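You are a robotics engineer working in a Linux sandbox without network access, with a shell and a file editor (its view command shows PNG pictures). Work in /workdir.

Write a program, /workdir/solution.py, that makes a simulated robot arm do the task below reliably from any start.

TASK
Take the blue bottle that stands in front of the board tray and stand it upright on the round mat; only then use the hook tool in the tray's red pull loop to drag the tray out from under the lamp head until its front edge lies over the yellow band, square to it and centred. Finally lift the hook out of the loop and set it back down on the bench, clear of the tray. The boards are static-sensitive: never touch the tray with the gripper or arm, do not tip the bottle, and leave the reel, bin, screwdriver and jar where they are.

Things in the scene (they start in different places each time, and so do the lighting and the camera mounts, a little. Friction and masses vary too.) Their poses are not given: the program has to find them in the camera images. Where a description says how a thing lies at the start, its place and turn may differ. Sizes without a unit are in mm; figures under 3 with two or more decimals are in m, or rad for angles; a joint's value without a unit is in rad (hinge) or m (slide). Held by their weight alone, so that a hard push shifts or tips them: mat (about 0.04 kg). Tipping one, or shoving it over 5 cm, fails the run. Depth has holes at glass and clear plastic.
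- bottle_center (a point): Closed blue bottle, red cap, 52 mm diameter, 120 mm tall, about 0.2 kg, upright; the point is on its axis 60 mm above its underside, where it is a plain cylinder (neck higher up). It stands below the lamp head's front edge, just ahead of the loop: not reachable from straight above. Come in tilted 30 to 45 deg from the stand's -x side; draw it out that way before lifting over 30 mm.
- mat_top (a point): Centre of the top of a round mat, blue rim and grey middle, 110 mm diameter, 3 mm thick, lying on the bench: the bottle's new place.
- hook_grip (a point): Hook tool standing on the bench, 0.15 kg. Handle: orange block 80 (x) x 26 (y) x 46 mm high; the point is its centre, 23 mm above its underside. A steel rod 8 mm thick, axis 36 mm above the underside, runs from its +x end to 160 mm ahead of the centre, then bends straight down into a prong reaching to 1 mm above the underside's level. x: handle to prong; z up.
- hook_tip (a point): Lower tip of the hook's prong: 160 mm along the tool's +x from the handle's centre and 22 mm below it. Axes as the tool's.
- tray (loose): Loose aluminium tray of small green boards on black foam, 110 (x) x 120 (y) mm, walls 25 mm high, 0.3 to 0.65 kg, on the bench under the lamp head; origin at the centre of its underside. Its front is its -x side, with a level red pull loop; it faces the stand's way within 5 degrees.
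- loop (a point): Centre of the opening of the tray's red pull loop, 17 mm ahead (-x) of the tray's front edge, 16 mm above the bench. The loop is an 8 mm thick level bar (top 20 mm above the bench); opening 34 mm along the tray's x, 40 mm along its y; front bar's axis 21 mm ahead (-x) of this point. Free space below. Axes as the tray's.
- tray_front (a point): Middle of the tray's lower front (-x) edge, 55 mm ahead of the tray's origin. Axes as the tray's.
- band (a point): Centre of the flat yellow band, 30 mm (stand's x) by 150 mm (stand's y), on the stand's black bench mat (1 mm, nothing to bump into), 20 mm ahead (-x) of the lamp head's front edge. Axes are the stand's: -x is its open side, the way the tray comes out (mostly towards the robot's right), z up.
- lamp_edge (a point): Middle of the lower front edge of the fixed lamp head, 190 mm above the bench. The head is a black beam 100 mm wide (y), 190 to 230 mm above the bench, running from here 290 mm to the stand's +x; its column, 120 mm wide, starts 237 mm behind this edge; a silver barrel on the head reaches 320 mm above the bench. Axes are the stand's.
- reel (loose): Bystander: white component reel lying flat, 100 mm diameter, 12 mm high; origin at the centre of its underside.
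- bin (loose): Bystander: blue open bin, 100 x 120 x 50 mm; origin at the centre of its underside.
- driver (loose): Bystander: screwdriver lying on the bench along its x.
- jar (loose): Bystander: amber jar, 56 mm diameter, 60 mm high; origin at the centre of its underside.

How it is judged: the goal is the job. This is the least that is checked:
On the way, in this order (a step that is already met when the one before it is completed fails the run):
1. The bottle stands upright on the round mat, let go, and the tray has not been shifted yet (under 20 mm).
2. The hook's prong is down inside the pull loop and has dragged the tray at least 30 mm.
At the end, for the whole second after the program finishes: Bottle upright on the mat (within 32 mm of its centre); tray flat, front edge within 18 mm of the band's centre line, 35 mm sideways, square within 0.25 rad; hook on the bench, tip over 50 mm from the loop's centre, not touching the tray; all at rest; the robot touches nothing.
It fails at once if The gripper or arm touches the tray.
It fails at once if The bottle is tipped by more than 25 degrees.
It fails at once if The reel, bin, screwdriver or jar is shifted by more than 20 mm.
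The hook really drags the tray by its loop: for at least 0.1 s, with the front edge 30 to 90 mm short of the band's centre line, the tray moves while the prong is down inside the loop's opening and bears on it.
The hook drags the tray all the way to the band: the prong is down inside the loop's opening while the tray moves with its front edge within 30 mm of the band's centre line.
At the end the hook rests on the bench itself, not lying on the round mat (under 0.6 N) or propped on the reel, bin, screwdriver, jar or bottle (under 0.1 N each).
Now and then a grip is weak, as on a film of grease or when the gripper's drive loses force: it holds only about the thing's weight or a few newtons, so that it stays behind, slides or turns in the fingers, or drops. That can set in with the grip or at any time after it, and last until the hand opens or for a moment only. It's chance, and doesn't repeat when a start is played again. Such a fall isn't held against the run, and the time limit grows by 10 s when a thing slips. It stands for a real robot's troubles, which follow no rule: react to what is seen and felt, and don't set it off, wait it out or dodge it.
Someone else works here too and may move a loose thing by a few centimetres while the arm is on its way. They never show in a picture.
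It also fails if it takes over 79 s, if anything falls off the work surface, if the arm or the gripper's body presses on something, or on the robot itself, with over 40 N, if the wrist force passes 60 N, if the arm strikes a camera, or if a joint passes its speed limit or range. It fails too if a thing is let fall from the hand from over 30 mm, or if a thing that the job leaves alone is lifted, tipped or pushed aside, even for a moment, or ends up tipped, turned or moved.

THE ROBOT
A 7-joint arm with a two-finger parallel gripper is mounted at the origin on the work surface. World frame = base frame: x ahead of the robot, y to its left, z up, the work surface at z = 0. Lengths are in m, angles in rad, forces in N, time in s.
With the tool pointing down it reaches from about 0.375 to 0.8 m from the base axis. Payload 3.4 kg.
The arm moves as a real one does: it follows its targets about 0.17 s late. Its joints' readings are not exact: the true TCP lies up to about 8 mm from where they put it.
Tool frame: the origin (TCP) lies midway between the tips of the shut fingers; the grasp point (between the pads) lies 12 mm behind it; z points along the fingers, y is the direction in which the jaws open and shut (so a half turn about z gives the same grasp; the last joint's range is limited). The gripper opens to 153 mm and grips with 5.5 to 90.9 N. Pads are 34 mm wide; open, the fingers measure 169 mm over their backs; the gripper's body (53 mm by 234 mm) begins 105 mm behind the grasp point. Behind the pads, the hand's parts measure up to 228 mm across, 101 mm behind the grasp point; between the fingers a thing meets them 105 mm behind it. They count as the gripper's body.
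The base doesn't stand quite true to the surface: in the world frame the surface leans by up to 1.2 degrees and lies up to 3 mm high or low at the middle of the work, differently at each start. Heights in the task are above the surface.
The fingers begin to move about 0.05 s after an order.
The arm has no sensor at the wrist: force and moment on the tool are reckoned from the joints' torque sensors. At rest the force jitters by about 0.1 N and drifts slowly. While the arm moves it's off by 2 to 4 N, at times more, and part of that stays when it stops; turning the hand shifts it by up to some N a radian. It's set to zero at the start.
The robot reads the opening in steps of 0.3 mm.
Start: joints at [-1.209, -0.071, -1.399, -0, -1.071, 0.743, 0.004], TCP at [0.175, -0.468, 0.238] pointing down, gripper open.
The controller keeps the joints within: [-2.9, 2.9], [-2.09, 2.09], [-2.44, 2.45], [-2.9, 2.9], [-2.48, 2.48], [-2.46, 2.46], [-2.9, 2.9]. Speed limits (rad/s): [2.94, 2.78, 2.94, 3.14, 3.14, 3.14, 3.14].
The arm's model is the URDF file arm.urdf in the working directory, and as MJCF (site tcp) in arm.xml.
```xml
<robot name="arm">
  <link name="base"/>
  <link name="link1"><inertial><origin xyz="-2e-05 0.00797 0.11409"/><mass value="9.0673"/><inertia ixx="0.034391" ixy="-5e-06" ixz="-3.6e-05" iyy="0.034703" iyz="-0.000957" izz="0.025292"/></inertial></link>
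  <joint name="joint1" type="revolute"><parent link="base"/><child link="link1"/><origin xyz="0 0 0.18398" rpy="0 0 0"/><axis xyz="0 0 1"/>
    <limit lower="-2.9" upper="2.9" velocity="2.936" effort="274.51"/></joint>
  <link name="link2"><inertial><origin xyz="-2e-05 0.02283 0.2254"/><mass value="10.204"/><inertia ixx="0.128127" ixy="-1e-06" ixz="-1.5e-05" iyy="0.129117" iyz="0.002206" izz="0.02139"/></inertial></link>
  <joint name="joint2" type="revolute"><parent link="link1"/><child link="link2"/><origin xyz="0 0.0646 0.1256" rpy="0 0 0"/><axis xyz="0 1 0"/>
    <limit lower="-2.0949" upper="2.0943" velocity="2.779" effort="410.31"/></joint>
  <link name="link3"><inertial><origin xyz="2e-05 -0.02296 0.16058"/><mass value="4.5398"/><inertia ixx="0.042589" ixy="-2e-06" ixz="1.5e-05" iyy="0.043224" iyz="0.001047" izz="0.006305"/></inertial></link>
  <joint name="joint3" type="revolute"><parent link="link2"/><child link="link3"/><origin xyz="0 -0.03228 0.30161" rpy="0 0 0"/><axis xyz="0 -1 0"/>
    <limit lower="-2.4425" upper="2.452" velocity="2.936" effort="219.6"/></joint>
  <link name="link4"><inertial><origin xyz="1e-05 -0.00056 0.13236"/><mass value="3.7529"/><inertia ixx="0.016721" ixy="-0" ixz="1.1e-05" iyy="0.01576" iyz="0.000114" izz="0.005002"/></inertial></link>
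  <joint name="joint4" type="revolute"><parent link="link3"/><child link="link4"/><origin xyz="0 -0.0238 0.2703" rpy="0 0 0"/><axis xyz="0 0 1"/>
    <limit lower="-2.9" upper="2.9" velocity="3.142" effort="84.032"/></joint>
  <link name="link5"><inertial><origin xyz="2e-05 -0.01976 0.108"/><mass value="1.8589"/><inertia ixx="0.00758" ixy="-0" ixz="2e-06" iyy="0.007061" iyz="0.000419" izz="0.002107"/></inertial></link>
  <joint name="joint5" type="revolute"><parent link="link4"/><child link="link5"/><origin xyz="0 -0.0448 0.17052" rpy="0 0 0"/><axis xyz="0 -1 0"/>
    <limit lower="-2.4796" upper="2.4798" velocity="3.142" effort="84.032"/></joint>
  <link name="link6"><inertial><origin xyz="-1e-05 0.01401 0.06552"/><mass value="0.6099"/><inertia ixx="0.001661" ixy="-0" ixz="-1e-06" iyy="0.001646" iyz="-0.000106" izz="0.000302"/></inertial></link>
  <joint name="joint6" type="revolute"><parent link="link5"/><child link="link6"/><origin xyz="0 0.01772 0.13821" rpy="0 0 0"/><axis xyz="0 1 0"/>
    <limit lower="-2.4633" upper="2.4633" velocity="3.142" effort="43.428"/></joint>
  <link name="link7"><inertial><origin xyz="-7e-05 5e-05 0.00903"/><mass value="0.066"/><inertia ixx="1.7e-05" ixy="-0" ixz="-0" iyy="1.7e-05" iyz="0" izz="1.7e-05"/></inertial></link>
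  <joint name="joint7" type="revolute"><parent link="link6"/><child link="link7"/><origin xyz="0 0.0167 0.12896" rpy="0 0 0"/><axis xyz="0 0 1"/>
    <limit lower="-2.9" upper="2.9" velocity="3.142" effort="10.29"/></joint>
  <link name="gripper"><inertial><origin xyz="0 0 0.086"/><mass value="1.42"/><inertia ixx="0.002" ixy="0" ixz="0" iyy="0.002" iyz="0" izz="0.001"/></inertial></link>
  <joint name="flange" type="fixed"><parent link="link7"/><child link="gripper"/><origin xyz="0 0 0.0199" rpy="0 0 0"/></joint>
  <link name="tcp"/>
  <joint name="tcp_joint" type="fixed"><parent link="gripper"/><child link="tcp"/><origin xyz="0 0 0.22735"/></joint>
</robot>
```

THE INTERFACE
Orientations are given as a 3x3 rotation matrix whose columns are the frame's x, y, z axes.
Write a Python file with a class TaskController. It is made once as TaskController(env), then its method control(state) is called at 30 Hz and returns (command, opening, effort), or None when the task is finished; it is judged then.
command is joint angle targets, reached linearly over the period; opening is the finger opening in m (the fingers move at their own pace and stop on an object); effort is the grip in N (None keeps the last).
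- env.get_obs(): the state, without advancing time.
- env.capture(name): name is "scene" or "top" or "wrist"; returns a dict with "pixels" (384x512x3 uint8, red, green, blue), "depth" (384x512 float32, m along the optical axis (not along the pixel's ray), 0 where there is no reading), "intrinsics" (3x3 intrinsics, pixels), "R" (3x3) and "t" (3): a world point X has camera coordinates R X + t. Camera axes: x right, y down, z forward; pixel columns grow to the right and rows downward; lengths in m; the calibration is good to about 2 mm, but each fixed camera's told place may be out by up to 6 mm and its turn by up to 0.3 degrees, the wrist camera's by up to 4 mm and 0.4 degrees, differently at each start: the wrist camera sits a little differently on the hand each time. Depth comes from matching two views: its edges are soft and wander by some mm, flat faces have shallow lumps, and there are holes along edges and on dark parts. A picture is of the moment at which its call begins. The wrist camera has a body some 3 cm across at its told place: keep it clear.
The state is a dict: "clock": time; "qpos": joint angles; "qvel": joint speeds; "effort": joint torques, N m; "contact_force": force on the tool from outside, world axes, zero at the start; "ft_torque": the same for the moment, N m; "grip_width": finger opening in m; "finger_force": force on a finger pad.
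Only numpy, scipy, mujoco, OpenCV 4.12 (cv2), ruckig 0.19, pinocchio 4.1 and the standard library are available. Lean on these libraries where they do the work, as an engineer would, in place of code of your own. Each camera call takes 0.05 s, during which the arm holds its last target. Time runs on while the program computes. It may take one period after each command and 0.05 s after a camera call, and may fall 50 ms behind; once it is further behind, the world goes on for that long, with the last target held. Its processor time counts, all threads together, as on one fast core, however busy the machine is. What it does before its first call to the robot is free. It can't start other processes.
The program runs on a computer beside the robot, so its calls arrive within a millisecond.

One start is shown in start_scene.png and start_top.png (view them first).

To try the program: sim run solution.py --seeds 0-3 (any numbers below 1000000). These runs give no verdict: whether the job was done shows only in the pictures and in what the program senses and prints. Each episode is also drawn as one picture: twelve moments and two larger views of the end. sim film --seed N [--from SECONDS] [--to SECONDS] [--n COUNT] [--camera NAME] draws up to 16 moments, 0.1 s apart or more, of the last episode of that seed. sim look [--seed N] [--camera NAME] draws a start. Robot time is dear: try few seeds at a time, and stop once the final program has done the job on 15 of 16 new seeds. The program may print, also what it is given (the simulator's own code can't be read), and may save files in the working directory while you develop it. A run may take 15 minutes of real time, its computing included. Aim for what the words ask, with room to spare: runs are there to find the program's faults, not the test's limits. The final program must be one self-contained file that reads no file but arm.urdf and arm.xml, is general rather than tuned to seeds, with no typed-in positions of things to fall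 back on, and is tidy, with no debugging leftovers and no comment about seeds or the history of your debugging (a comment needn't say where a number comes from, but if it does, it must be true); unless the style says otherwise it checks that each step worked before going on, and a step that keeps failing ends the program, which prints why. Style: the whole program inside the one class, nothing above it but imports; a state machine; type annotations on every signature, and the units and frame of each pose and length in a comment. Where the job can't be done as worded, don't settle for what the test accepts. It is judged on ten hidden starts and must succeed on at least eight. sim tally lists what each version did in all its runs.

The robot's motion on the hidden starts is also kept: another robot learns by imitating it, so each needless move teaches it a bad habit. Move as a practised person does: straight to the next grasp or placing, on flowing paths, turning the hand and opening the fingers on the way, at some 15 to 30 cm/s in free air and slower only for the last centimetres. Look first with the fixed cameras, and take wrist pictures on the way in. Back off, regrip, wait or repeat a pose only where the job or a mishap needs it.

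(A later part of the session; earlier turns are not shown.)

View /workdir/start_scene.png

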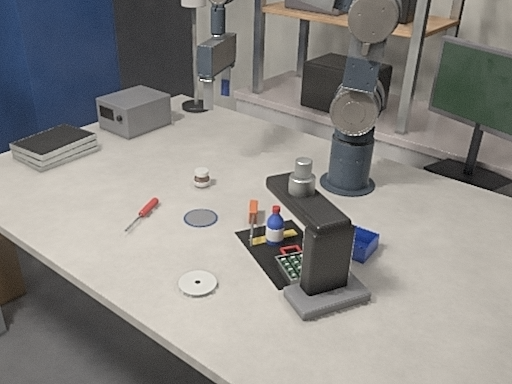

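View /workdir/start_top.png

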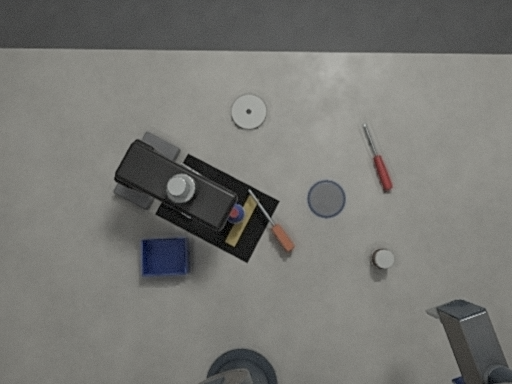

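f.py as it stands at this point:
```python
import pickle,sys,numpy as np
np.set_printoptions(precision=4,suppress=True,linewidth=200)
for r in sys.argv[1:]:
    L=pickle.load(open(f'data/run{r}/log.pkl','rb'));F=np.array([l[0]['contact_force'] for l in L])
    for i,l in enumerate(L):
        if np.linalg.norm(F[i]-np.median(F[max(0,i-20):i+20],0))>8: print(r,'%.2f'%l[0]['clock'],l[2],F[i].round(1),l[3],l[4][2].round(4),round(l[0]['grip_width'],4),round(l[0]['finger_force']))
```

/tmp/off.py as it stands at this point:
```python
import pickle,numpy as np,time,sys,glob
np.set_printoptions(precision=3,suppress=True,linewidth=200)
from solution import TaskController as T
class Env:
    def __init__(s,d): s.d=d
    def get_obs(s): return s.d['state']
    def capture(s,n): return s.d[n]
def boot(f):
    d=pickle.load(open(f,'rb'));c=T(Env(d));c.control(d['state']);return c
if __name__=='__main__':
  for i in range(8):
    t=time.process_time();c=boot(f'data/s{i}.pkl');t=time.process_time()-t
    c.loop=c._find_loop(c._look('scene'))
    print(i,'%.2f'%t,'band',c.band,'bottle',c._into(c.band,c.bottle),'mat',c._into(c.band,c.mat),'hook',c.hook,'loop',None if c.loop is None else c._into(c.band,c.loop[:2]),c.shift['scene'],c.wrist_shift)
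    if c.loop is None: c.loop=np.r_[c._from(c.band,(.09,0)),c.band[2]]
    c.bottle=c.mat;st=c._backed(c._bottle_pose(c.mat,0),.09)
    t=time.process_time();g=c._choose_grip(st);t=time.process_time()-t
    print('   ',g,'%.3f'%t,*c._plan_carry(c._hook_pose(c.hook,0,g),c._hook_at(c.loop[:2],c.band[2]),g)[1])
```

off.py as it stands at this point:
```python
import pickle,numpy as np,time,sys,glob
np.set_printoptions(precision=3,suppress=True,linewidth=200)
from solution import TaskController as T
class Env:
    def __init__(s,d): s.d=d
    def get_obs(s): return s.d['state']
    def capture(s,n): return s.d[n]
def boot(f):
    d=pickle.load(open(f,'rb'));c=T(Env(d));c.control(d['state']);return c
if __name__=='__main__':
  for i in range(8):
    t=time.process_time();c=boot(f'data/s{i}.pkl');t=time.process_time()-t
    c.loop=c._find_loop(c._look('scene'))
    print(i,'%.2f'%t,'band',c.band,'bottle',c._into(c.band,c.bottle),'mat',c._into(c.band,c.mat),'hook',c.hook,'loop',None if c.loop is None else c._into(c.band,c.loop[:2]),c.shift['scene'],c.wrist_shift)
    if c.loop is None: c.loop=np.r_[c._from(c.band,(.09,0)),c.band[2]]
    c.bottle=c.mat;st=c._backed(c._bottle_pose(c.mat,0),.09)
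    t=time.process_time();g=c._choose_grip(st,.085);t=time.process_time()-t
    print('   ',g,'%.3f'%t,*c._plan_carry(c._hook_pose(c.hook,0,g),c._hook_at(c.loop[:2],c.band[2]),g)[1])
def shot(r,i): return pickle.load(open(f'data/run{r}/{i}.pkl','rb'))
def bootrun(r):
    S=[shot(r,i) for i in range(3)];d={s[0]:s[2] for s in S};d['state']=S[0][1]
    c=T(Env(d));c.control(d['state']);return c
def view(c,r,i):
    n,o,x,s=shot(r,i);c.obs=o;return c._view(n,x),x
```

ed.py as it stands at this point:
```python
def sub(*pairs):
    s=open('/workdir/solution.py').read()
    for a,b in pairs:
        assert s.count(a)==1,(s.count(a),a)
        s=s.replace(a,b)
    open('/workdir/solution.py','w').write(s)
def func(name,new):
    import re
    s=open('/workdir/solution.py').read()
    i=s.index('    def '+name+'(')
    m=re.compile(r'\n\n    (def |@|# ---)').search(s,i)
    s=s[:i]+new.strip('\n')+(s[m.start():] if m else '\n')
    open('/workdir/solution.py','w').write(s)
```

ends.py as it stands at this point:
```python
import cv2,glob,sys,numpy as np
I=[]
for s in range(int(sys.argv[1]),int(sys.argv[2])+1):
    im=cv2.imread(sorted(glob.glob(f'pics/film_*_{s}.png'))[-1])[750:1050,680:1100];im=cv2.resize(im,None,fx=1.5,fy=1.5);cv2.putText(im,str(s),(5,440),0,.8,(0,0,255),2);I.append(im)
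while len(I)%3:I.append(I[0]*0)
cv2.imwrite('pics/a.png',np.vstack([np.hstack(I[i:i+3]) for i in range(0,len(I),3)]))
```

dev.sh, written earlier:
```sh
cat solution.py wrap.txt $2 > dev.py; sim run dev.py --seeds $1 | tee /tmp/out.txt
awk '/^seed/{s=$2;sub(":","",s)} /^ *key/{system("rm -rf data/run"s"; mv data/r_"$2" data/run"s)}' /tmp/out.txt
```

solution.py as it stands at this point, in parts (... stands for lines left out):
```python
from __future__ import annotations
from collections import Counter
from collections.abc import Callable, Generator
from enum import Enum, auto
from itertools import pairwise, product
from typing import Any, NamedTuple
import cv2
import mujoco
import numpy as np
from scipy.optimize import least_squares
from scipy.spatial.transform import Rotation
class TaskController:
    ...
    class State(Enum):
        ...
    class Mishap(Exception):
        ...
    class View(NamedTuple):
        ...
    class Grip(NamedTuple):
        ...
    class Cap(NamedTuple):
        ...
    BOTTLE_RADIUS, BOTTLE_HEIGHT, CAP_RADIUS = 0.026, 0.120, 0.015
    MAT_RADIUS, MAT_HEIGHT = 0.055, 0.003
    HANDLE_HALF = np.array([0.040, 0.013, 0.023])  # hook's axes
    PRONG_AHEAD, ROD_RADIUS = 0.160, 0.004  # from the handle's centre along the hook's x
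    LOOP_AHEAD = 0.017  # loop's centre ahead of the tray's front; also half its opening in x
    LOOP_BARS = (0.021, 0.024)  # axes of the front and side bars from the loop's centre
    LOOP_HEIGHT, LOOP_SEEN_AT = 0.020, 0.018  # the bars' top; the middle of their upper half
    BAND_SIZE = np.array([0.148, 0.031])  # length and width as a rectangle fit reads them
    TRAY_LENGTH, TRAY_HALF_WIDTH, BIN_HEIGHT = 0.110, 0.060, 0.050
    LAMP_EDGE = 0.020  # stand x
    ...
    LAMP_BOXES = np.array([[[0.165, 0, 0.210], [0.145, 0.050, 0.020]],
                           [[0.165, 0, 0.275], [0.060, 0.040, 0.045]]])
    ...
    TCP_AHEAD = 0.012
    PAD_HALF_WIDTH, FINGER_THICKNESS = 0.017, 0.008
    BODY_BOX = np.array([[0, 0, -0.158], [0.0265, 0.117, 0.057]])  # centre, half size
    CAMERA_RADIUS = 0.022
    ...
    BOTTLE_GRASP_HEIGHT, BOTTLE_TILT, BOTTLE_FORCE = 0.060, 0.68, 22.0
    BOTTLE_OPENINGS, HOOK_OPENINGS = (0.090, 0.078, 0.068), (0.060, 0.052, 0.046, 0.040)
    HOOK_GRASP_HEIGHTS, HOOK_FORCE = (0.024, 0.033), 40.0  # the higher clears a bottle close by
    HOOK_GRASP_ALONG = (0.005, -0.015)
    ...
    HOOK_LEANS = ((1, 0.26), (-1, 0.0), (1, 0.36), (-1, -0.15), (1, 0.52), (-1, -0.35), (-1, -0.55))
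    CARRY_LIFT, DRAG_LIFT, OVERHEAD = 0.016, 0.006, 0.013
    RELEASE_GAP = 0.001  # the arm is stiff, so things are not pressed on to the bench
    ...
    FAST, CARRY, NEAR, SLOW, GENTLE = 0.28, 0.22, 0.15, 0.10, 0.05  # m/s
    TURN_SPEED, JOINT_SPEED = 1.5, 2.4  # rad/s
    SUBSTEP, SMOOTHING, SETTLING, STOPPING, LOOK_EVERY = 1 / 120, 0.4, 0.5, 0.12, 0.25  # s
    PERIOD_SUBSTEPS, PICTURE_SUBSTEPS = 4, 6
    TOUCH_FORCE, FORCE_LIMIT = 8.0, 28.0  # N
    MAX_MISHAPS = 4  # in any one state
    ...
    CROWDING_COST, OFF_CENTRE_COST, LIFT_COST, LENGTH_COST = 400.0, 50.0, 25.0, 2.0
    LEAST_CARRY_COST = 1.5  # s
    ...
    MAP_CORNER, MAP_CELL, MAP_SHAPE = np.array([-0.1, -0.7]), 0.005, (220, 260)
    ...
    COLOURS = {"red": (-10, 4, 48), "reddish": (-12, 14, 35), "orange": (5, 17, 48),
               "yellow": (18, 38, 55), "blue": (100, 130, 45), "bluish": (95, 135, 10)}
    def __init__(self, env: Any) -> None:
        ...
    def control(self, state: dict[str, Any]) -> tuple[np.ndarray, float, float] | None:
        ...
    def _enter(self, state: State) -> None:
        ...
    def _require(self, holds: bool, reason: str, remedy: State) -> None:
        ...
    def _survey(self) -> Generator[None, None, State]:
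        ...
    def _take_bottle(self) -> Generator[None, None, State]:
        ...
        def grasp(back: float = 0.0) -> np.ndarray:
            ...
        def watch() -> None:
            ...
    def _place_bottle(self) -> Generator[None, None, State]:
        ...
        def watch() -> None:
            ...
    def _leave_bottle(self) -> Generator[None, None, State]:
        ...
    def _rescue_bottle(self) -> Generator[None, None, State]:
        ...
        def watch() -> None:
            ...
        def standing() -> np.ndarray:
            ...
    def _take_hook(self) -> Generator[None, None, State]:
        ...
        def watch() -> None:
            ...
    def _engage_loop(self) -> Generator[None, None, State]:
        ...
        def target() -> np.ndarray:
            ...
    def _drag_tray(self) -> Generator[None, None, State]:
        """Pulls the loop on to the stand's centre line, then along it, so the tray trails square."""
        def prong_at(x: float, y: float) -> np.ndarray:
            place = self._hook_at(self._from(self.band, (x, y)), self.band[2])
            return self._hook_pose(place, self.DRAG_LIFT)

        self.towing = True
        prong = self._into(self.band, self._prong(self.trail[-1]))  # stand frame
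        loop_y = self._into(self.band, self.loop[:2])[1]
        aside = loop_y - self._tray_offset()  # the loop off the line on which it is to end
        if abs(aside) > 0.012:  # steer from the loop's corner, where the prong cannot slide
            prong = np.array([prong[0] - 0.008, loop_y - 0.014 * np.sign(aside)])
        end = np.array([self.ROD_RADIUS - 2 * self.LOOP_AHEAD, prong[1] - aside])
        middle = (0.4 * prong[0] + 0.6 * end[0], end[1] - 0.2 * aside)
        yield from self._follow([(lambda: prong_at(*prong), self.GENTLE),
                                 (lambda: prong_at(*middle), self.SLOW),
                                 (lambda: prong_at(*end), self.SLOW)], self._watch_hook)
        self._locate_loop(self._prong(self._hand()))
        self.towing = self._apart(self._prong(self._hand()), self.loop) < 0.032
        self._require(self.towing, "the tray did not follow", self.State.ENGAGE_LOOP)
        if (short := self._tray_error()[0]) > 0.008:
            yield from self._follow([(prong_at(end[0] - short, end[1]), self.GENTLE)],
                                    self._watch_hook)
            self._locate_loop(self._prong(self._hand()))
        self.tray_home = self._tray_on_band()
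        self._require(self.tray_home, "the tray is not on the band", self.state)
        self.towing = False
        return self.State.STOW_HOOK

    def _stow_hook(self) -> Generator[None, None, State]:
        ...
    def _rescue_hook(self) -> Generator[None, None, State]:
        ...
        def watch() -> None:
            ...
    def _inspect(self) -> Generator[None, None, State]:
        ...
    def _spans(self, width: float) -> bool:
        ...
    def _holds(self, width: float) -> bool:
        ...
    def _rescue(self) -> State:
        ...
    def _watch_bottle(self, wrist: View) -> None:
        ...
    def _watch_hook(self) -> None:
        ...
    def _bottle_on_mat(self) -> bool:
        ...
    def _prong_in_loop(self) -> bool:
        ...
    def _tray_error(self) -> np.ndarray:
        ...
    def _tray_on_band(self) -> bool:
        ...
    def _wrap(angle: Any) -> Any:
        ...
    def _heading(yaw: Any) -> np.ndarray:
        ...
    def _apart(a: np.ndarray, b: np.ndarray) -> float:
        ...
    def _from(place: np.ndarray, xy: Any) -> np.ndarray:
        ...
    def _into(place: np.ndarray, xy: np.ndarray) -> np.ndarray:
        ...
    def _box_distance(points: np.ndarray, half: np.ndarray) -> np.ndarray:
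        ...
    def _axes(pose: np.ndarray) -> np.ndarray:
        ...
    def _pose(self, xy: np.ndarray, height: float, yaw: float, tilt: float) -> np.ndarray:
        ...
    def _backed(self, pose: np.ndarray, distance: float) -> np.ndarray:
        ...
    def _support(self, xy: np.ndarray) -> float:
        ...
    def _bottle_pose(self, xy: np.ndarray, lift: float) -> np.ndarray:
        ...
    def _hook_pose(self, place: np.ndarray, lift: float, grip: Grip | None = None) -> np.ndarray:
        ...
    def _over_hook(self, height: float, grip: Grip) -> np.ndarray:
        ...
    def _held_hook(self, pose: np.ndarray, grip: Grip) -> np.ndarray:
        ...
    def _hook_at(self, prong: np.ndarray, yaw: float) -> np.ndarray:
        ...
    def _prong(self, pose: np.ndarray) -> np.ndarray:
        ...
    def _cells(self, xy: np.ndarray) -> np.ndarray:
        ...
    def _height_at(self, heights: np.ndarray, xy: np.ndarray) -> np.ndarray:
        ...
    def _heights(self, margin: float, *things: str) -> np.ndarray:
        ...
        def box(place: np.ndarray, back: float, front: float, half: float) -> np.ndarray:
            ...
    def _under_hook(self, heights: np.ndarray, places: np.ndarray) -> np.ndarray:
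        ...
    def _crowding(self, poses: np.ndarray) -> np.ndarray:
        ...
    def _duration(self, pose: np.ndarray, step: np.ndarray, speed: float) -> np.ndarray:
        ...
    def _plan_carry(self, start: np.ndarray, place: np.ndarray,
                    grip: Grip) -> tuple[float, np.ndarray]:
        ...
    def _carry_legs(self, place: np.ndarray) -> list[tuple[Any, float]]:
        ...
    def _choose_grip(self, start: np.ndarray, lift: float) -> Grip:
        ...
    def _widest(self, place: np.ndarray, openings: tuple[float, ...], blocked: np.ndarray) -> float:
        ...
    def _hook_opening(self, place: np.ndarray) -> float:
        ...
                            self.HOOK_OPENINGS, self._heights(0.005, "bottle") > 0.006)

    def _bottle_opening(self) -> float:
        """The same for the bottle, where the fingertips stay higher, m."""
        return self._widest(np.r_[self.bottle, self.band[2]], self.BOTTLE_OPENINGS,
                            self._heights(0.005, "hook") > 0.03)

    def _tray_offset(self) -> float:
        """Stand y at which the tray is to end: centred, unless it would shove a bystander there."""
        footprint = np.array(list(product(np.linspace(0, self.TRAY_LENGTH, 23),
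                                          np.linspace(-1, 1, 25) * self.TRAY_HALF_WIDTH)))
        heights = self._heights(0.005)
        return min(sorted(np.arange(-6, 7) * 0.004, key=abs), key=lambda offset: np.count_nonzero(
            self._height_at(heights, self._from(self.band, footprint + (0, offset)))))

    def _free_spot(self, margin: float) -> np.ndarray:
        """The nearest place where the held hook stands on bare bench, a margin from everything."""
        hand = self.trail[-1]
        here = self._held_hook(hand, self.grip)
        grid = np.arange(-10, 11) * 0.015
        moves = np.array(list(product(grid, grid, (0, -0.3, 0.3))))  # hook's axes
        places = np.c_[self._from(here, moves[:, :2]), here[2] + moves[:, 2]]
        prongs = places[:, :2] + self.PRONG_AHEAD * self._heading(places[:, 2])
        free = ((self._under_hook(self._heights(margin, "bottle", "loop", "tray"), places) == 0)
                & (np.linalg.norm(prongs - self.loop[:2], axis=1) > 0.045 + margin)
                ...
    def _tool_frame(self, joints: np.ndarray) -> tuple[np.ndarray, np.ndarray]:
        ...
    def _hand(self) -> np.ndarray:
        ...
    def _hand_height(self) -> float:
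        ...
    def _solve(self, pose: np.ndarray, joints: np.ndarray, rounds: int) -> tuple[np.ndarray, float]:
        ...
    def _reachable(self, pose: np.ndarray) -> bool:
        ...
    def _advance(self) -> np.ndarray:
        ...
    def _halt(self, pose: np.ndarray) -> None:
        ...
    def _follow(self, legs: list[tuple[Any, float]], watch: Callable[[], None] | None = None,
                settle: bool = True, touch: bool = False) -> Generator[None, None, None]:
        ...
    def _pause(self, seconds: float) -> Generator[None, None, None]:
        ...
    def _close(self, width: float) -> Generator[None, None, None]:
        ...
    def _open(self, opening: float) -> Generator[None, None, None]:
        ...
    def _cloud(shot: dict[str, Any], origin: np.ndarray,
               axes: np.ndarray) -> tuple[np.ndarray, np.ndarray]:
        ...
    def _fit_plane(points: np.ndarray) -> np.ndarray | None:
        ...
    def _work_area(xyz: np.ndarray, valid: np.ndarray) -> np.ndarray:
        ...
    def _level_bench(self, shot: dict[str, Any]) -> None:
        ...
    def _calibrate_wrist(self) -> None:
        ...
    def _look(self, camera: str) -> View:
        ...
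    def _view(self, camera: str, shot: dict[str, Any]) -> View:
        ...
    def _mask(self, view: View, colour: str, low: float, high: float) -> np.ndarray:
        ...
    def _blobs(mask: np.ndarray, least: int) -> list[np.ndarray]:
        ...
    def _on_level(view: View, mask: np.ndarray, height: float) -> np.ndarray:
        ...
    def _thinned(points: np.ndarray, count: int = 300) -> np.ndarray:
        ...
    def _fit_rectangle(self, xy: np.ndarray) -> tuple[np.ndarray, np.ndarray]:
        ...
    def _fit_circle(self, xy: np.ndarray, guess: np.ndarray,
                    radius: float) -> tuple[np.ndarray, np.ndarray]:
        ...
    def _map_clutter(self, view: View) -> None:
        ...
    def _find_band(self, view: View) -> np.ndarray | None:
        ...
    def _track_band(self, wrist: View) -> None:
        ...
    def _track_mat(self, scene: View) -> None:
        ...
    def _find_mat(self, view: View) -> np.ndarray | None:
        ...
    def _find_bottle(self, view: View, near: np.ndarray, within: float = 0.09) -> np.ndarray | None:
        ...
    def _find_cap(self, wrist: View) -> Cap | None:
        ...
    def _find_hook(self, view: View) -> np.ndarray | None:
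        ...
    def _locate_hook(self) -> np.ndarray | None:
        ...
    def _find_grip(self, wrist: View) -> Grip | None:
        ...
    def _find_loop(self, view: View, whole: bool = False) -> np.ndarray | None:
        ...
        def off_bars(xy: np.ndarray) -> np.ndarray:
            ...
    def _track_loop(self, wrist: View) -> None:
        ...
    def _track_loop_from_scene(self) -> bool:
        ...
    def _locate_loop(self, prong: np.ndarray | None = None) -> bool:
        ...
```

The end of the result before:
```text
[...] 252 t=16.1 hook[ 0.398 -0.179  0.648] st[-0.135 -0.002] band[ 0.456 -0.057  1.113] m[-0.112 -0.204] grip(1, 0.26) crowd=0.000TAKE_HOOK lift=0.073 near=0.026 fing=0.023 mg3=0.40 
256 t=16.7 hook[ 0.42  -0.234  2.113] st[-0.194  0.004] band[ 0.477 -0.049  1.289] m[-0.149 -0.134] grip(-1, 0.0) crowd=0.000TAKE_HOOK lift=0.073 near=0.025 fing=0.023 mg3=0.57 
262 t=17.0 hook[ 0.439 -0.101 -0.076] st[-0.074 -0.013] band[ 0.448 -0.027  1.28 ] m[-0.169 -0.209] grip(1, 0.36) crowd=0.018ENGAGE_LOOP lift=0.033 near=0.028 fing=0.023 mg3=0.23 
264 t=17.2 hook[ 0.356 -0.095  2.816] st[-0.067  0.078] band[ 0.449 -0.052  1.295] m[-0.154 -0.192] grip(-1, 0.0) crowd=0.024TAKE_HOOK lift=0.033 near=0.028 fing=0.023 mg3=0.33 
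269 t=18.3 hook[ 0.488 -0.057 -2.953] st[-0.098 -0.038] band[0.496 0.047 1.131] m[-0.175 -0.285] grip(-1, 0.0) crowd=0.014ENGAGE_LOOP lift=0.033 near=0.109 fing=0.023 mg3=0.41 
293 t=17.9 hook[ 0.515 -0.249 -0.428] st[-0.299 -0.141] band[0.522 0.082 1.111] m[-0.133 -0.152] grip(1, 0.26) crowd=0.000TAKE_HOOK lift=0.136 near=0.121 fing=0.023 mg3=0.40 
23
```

```bash
cd /workdir; for s in 200 301 318; do bash dev.sh $s; grep "_choose\|band \[" data/run$s/txt | cut -c1-80; done; python3 f.py 200 301 318; p=$(sim film --seed 200 --from 2.8 --to 19.3 --n 16 --camera wrist | awk '{print $2}'); cp $p pics/b.png; python3 - <<'E'
from off import *
import os,cv2
n=len(os.listdir('data/run200'))-2;t=[i for i in range(n) if shot(200,i)[0]=='top'];a,b=[shot(200,i)[2]['pixels'][150:280,100:270,::-1] for i in (t[0],t[-1])]
cv2.imwrite('pics/a.png',cv2.resize(np.hstack([a,b,cv2.absdiff(a,b)]),None,fx=3.5,fy=3.5))
for r in (200,301,318): print(max(l[5] for l in pickle.load(open(f'data/run{r}/log.pkl','rb'))[1:]))
E
```

View /workdir/pics/a.png

View /workdir/pics/b.png

```text
seed 200: ran (20.05 s, 0.35 s of it while the program computed)
  peaks (forces smoothed over 0.04 s; joint_speed as a share of its limit): {'wrist_N': 6.18, 'joint_speed': 0.53}
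  printed:
    Done: bottle 5 mm from the mat's centre, tray front (1, -17) mm and -0.02 rad from the band, prong 76 mm from the loop.
    key 0.05413
seed 200 drawn, picture: /workdir/pics/film_72_200.png
1 run
0.05 #1 scene _find_band [0.5069 0.1884 1.113 ] floor [0. 0.] 0.0000
2.25 #3 wrist _find_band [0.5047 0.1963 1.1212] floor [-0.0115  0.0001] -0.0064
2.53 #4 wrist _find_band [0.5051 0.1942 1.1426] floor [-0.0094  0.0019] -0.0062
2.82 #5 wrist _find_band [0.5064 0.1935 1.1463] floor [-0.0087  0.0013] -0.0056
6.75 #21 wrist _find_band [0.5032 0.1926 1.1313] floor [-0.0061  0.0008] -0.0057
6.97 #23 scene _choose_grip [-1.     0.     0.005  0.024] floor [-0.0061  0.0008
seed 301: ran (18.52 s, 0.27 s of it while the program computed)
  peaks (forces smoothed over 0.04 s; joint_speed as a share of its limit): {'wrist_N': 6.49, 'joint_speed': 0.75}; upsets: ['mat was moved 23 mm at 2.1 s']
  printed:
    Done: bottle 7 mm from the mat's centre, tray front (-2, 2) mm and -0.02 rad from the band, prong 75 mm from the loop.
    key 0.05300
seed 301 drawn, picture: /workdir/pics/film_73_301.png
1 run
0.05 #1 scene _find_band [ 0.461  -0.0195  1.381 ] floor [0. 0.] 0.0000
1.83 #4 wrist _find_band [ 0.4549 -0.0098  1.3796] floor [-0.01    0.0093] -0.00
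2.40 #6 wrist _find_band [ 0.455  -0.0104  1.3862] floor [-0.0096  0.0035] -0.00
7.03 #25 scene _choose_grip [ 1.      0.36   -0.015   0.0258] floor [-0.0103  0.
seed 318: ran (19.21 s, 0.17 s of it while the program computed)
  peaks (forces smoothed over 0.04 s; joint_speed as a share of its limit): {'wrist_N': 5.24, 'joint_speed': 0.5}
  printed:
    Done: bottle 8 mm from the mat's centre, tray front (0, 1) mm and 0.02 rad from the band, prong 75 mm from the loop.
    key 0.02059
seed 318 drawn, picture: /workdir/pics/film_74_318.png
1 run
0.05 #1 scene _find_band [0.5861 0.0214 1.0794] floor [0. 0.] 0.0000
1.88 #3 wrist _find_band [0.5855 0.0201 1.084 ] floor [-0.0071  0.0006] -0.0009
2.17 #4 wrist _find_band [0.5843 0.02   1.0869] floor [-0.0038  0.002 ] -0.0011
2.45 #5 wrist _find_band [0.5841 0.0199 1.0901] floor [-0.0039  0.0015] -0.0008
2.73 #6 wrist _find_band [0.582  0.0214 1.0937] floor [-0.005  -0.0025] -0.0001
6.58 #21 wrist _find_band [0.5826 0.0198 1.1026] floor [-0.0043  0.0057] -0.0010
6.80 #23 scene _choose_grip [-1.     0.     0.005  0.024] floor [-0.0043  0.0057
0.40683449000000005
0.3104301300000001
0.23137509999999994
```

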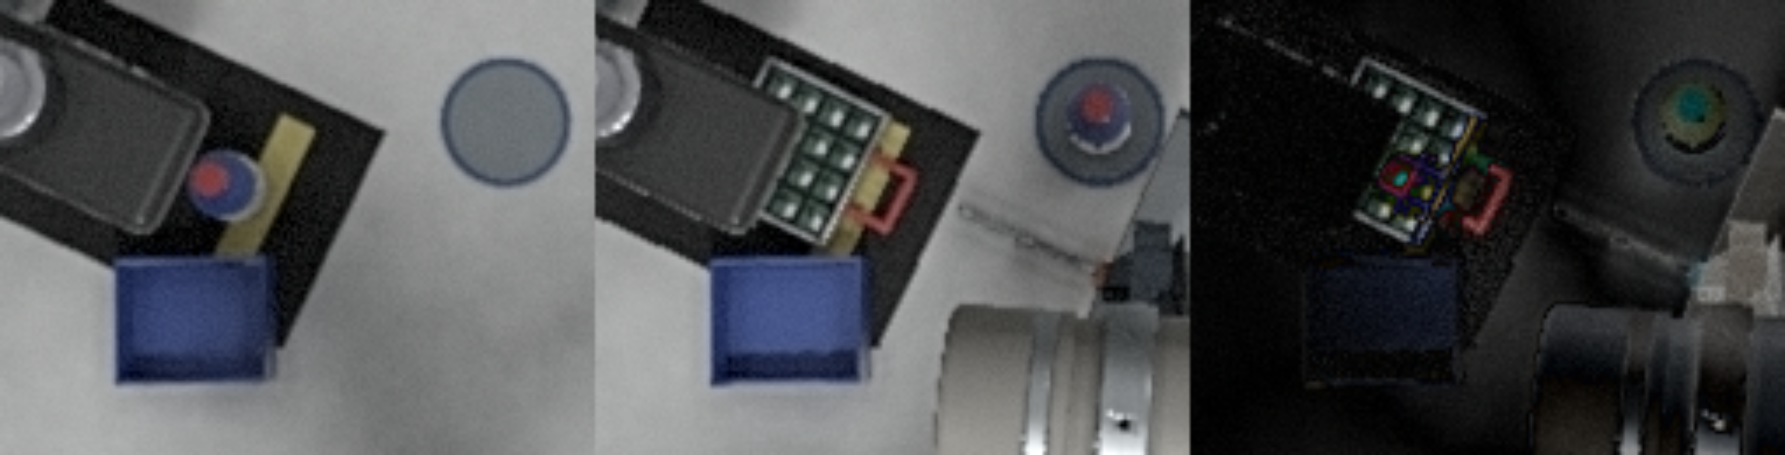

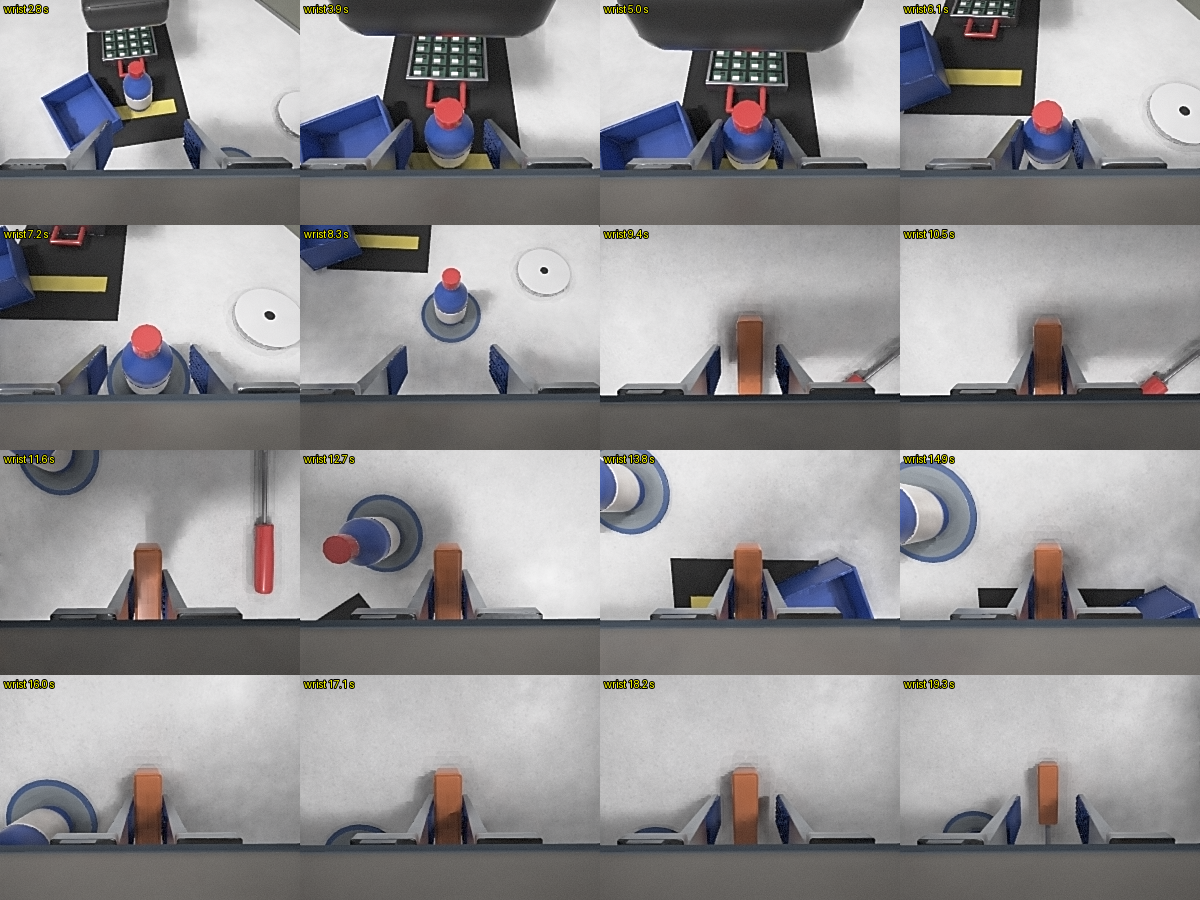

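```bash
cd /workdir; cat > e17.py <<'E'
from ed import *
sub(('''        aside = loop_y - self._tray_offset()  # the loop''','''        if offset := self._tray_offset():
            print(f"A bystander is in the tray's way: aiming {1e3 * abs(offset):.0f} mm off centre.")
        aside = loop_y - offset  # the loop'''),
('''        return min(sorted(np.arange(-6, 7) * 0.004, key=abs), key=lambda offset: np.count_nonzero(
            self._height_at(heights, self._from(self.band, footprint + (0, offset)))))
''','''        offsets = sorted(np.arange(-6, 7) * 0.004, key=abs)
        overlaps = [np.count_nonzero(self._height_at(heights, self._from(self.band, footprint + (0, y))))
                    for y in offsets]
        return offsets[np.argmin(overlaps)]
'''))
E
python3 e17.py; OMP_NUM_THREADS=1 python3 v12.py | grep "^s200\|^s0"; md5sum solution.py; sim run solution.py --seeds 400-405 | grep -v drawn
```

```text
s0 SURVEY 0 [] 0.09 0.0 (1, 0.26, 0.005, 0.0253) lift [0.016 0.033 0.033 0.033] crowd 0.000 0.000
s200 SURVEY 70 [[-0.025  0.034]] 0.078 -0.02 [0.507 0.188 1.126] [ 0.025 -0.006] [0.099 0.003](-1, 0.0, 0.005, 0.024) lift [0.075 0.075 0.063 0.063] crowd 0.000 0.000
9eaa70da667a413f2ce54a7f9044a7f0  solution.py
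seed 400: ran (18.18 s)
  peaks (forces smoothed over 0.04 s; joint_speed as a share of its limit): {'wrist_N': 6.66, 'joint_speed': 0.6}
  printed:
    Done: bottle 7 mm from the mat's centre, tray front (1, 4) mm and 0.02 rad from the band, prong 74 mm from the loop.
seed 401: ran (19.19 s, 0.17 s of it while the program computed)
  peaks (forces smoothed over 0.04 s; joint_speed as a share of its limit): {'wrist_N': 4.01, 'joint_speed': 0.52}; upsets: ['mat was moved 19 mm at 2.5 s']
  printed:
    Done: bottle 3 mm from the mat's centre, tray front (-3, -1) mm and 0.01 rad from the band, prong 86 mm from the loop.
seed 402: ran (19.73 s, 0.42 s of it while the program computed)
  peaks (forces smoothed over 0.04 s; joint_speed as a share of its limit): {'wrist_N': 10.92, 'joint_speed': 0.52}; upsets: ['mat was moved 20 mm at 1.9 s']
  printed:
    Done: bottle 8 mm from the mat's centre, tray front (4, 5) mm and 0.06 rad from the band, prong 77 mm from the loop.
seed 403: ran (20.29 s, 0.09 s of it while the program computed)
  peaks (forces smoothed over 0.04 s; joint_speed as a share of its limit): {'wrist_N': 7.37, 'joint_speed': 0.67}; upsets: ['mat was moved 28 mm at 5.3 s']
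  printed:
    Done: bottle 6 mm from the mat's centre, tray front (1, -2) mm and 0.00 rad from the band, prong 75 mm from the loop.
seed 404: ran (18.52 s, 0.28 s of it while the program computed)
  peaks (forces smoothed over 0.04 s; joint_speed as a share of its limit): {'wrist_N': 6.1, 'joint_speed': 0.34}; upsets: ['mat was moved 27 mm at 5.3 s']
  printed:
    Done: bottle 7 mm from the mat's centre, tray front (1, -0) mm and 0.01 rad from the band, prong 74 mm from the loop.
seed 405: ran (22.47 s, 0.23 s of it while the program computed)
  peaks (forces smoothed over 0.04 s; joint_speed as a share of its limit): {'wrist_N': 7.46, 'joint_speed': 0.63}
  printed:
    10.9 s, ENGAGE_LOOP: the grip gave way -> RESCUE_HOOK
    12.6 s, ENGAGE_LOOP: the grip gave way -> RESCUE_HOOK
    A bystander is in the tray's way: aiming 16 mm off centre.
    Done: bottle 7 mm from the mat's centre, tray front (4, -16) mm and -0.04 rad from the band, prong 94 mm from the loop.
6 run
```

```bash
cd /workdir; python3 ends.py 400 405; p=$(sim film --seed 405 --from 0 --to 22 --n 4 --camera top | awk '{print $2}'); cp $p pics/b.png
```

View /workdir/pics/a.png

View /workdir/pics/b.png

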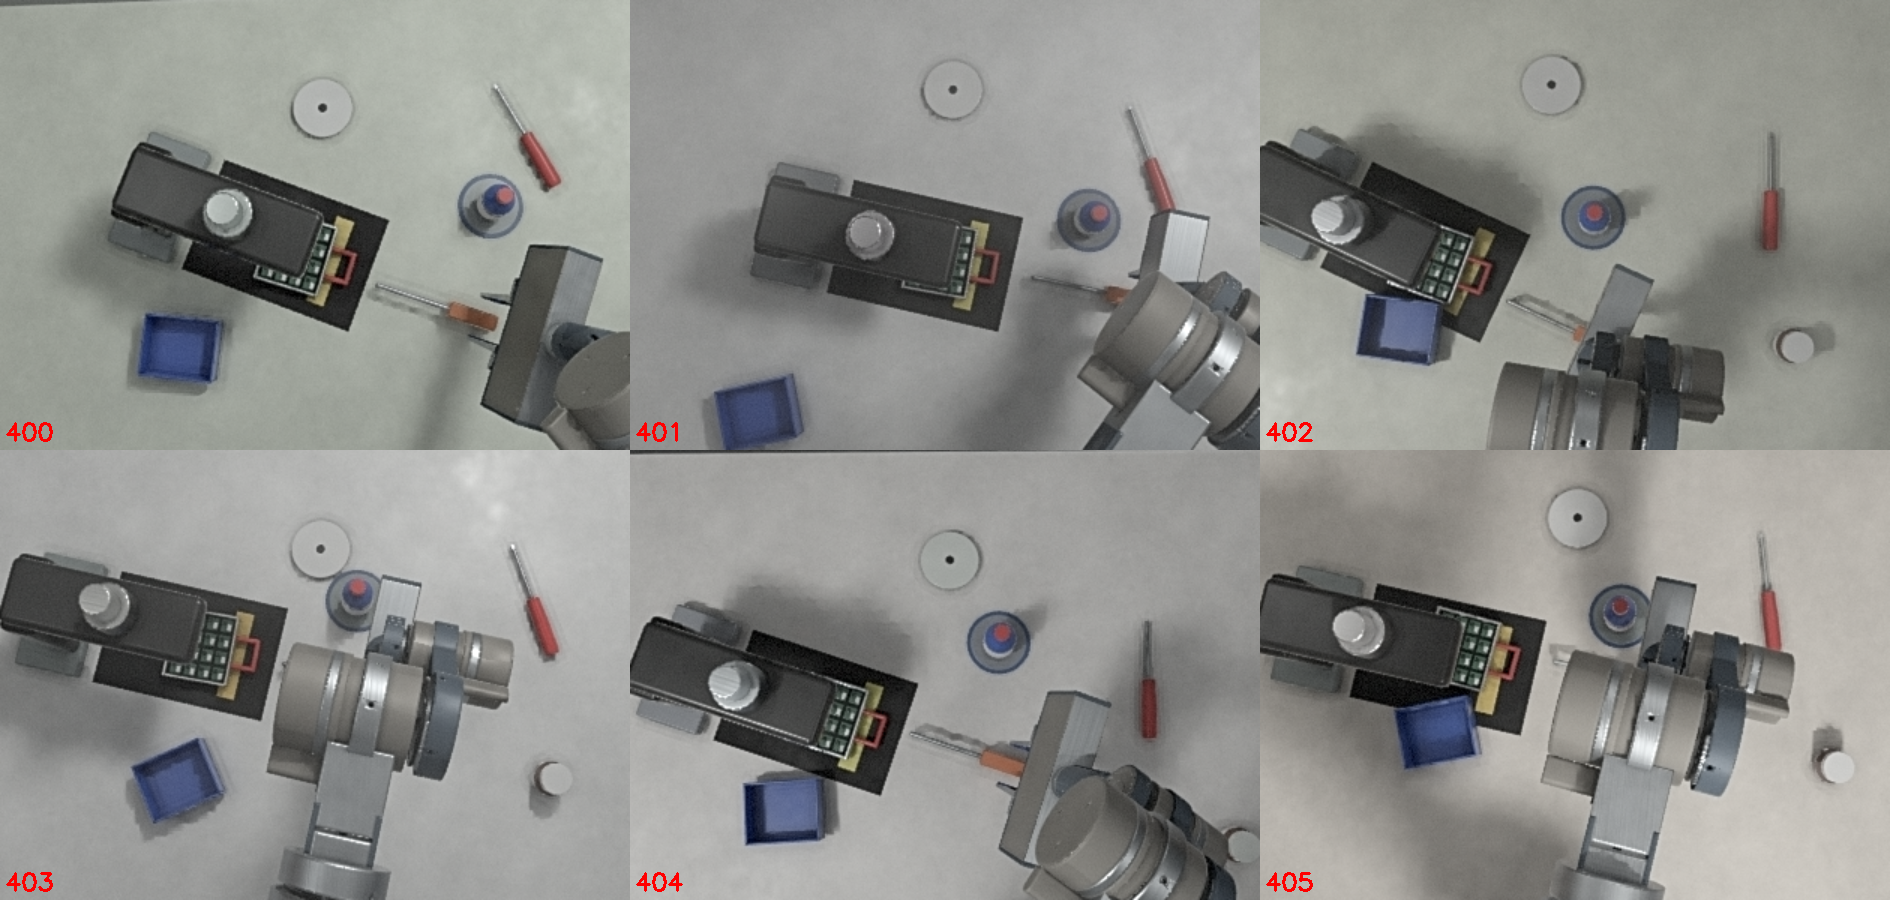

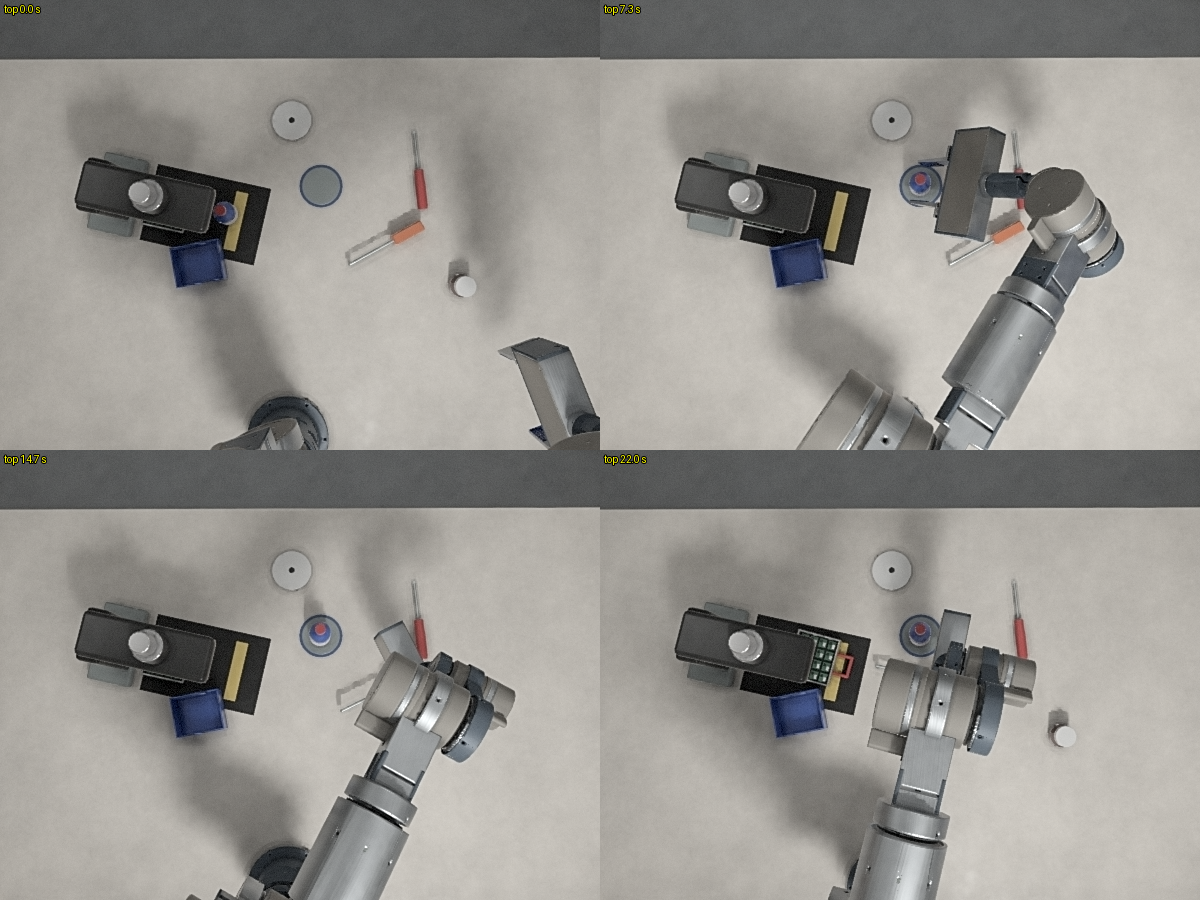

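```bash
cd /workdir; p=$(sim film --seed 402 --from 0 --to 19.5 --n 4 --camera top | awk '{print $2}'); python3 - $p <<'E'
import cv2,sys,numpy as np
im=cv2.imread(sys.argv[1]);a=im[170:310,110:270];b=im[620:760,710:870]
cv2.imwrite('pics/a.png',cv2.resize(np.hstack([a,b,cv2.absdiff(a,b)]),None,fx=4,fy=4,interpolation=cv2.INTER_CUBIC))
E
```

View /workdir/pics/a.png

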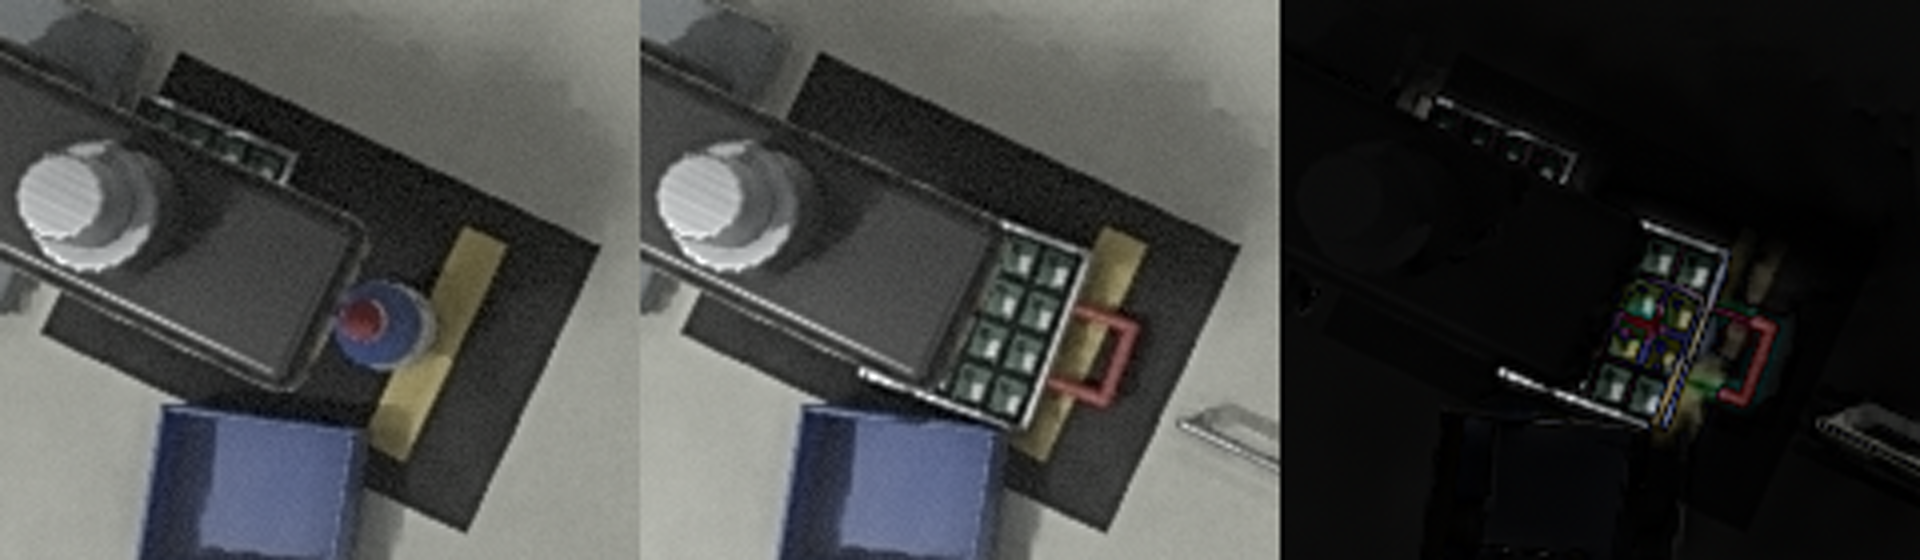

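```bash
cd /workdir; cat > e18.py <<'E'
from ed import *
func('_tray_offset','''
    def _tray_offset(self) -> float:
        """Stand y at which the tray is to end: centred, unless it would brush a bystander there."""
        room = 0.012  # covers the errors of the map and of the drag, m
        footprint = np.array(list(product(np.linspace(-room, self.TRAY_LENGTH, 40),  # stand frame
                                          np.linspace(-1, 1, 48) * (self.TRAY_HALF_WIDTH + room))))
        bottle_y = self._into(self.band, self.bottle)[1]  # the fingers must still pass the bottle
        offsets = [y for y in sorted(np.arange(-6, 7) * 0.004, key=abs)
                   if y == 0 or abs(y - bottle_y) > self.BOTTLE_RADIUS + 0.045]
        under = [self._height_at(self.clutter, self._from(self.band, footprint + (0, y)))
                 for y in offsets]
        return offsets[np.argmin(np.count_nonzero(under, axis=1))]
''')
E
python3 e18.py; OMP_NUM_THREADS=1 python3 v12.py | cut -c1-60 | grep -v " 0.0 "; md5sum solution.py; sim run solution.py --seeds 402 | grep -v drawn;  p=$(sim film --seed 402 --from 0 --to 19.3 --n 4 --camera top | awk '{print $2}'); python3 - $p <<'E'
import cv2,sys,numpy as np
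im=cv2.imread(sys.argv[1]);a=im[170:310,110:270];b=im[620:760,710:870]
cv2.imwrite('pics/a.png',cv2.resize(np.hstack([a,b,cv2.absdiff(a,b)]),None,fx=4,fy=4,interpolation=cv2.INTER_CUBIC))
E
```

View /workdir/pics/a.png

```text
12 [17, 17, 17, 17, 17, 17, 17, 17, 17] -0.012 [-9 -3  6] [-
16 [9, 9] -0.004 [-5  3  4] [-4  2  6] [-4  1  7] [-5  2 13]
04811caf5ca01314cf3a7275b7aed032  solution.py
seed 402: ran (19.73 s, 0.38 s of it while the program computed)
  peaks (forces smoothed over 0.04 s; joint_speed as a share of its limit): {'wrist_N': 10.92, 'joint_speed': 0.52}; upsets: ['mat was moved 20 mm at 1.9 s']
  printed:
    A bystander is in the tray's way: aiming 8 mm off centre.
    Done: bottle 8 mm from the mat's centre, tray front (3, -7) mm and 0.03 rad from the band, prong 76 mm from the loop.
1 run
```

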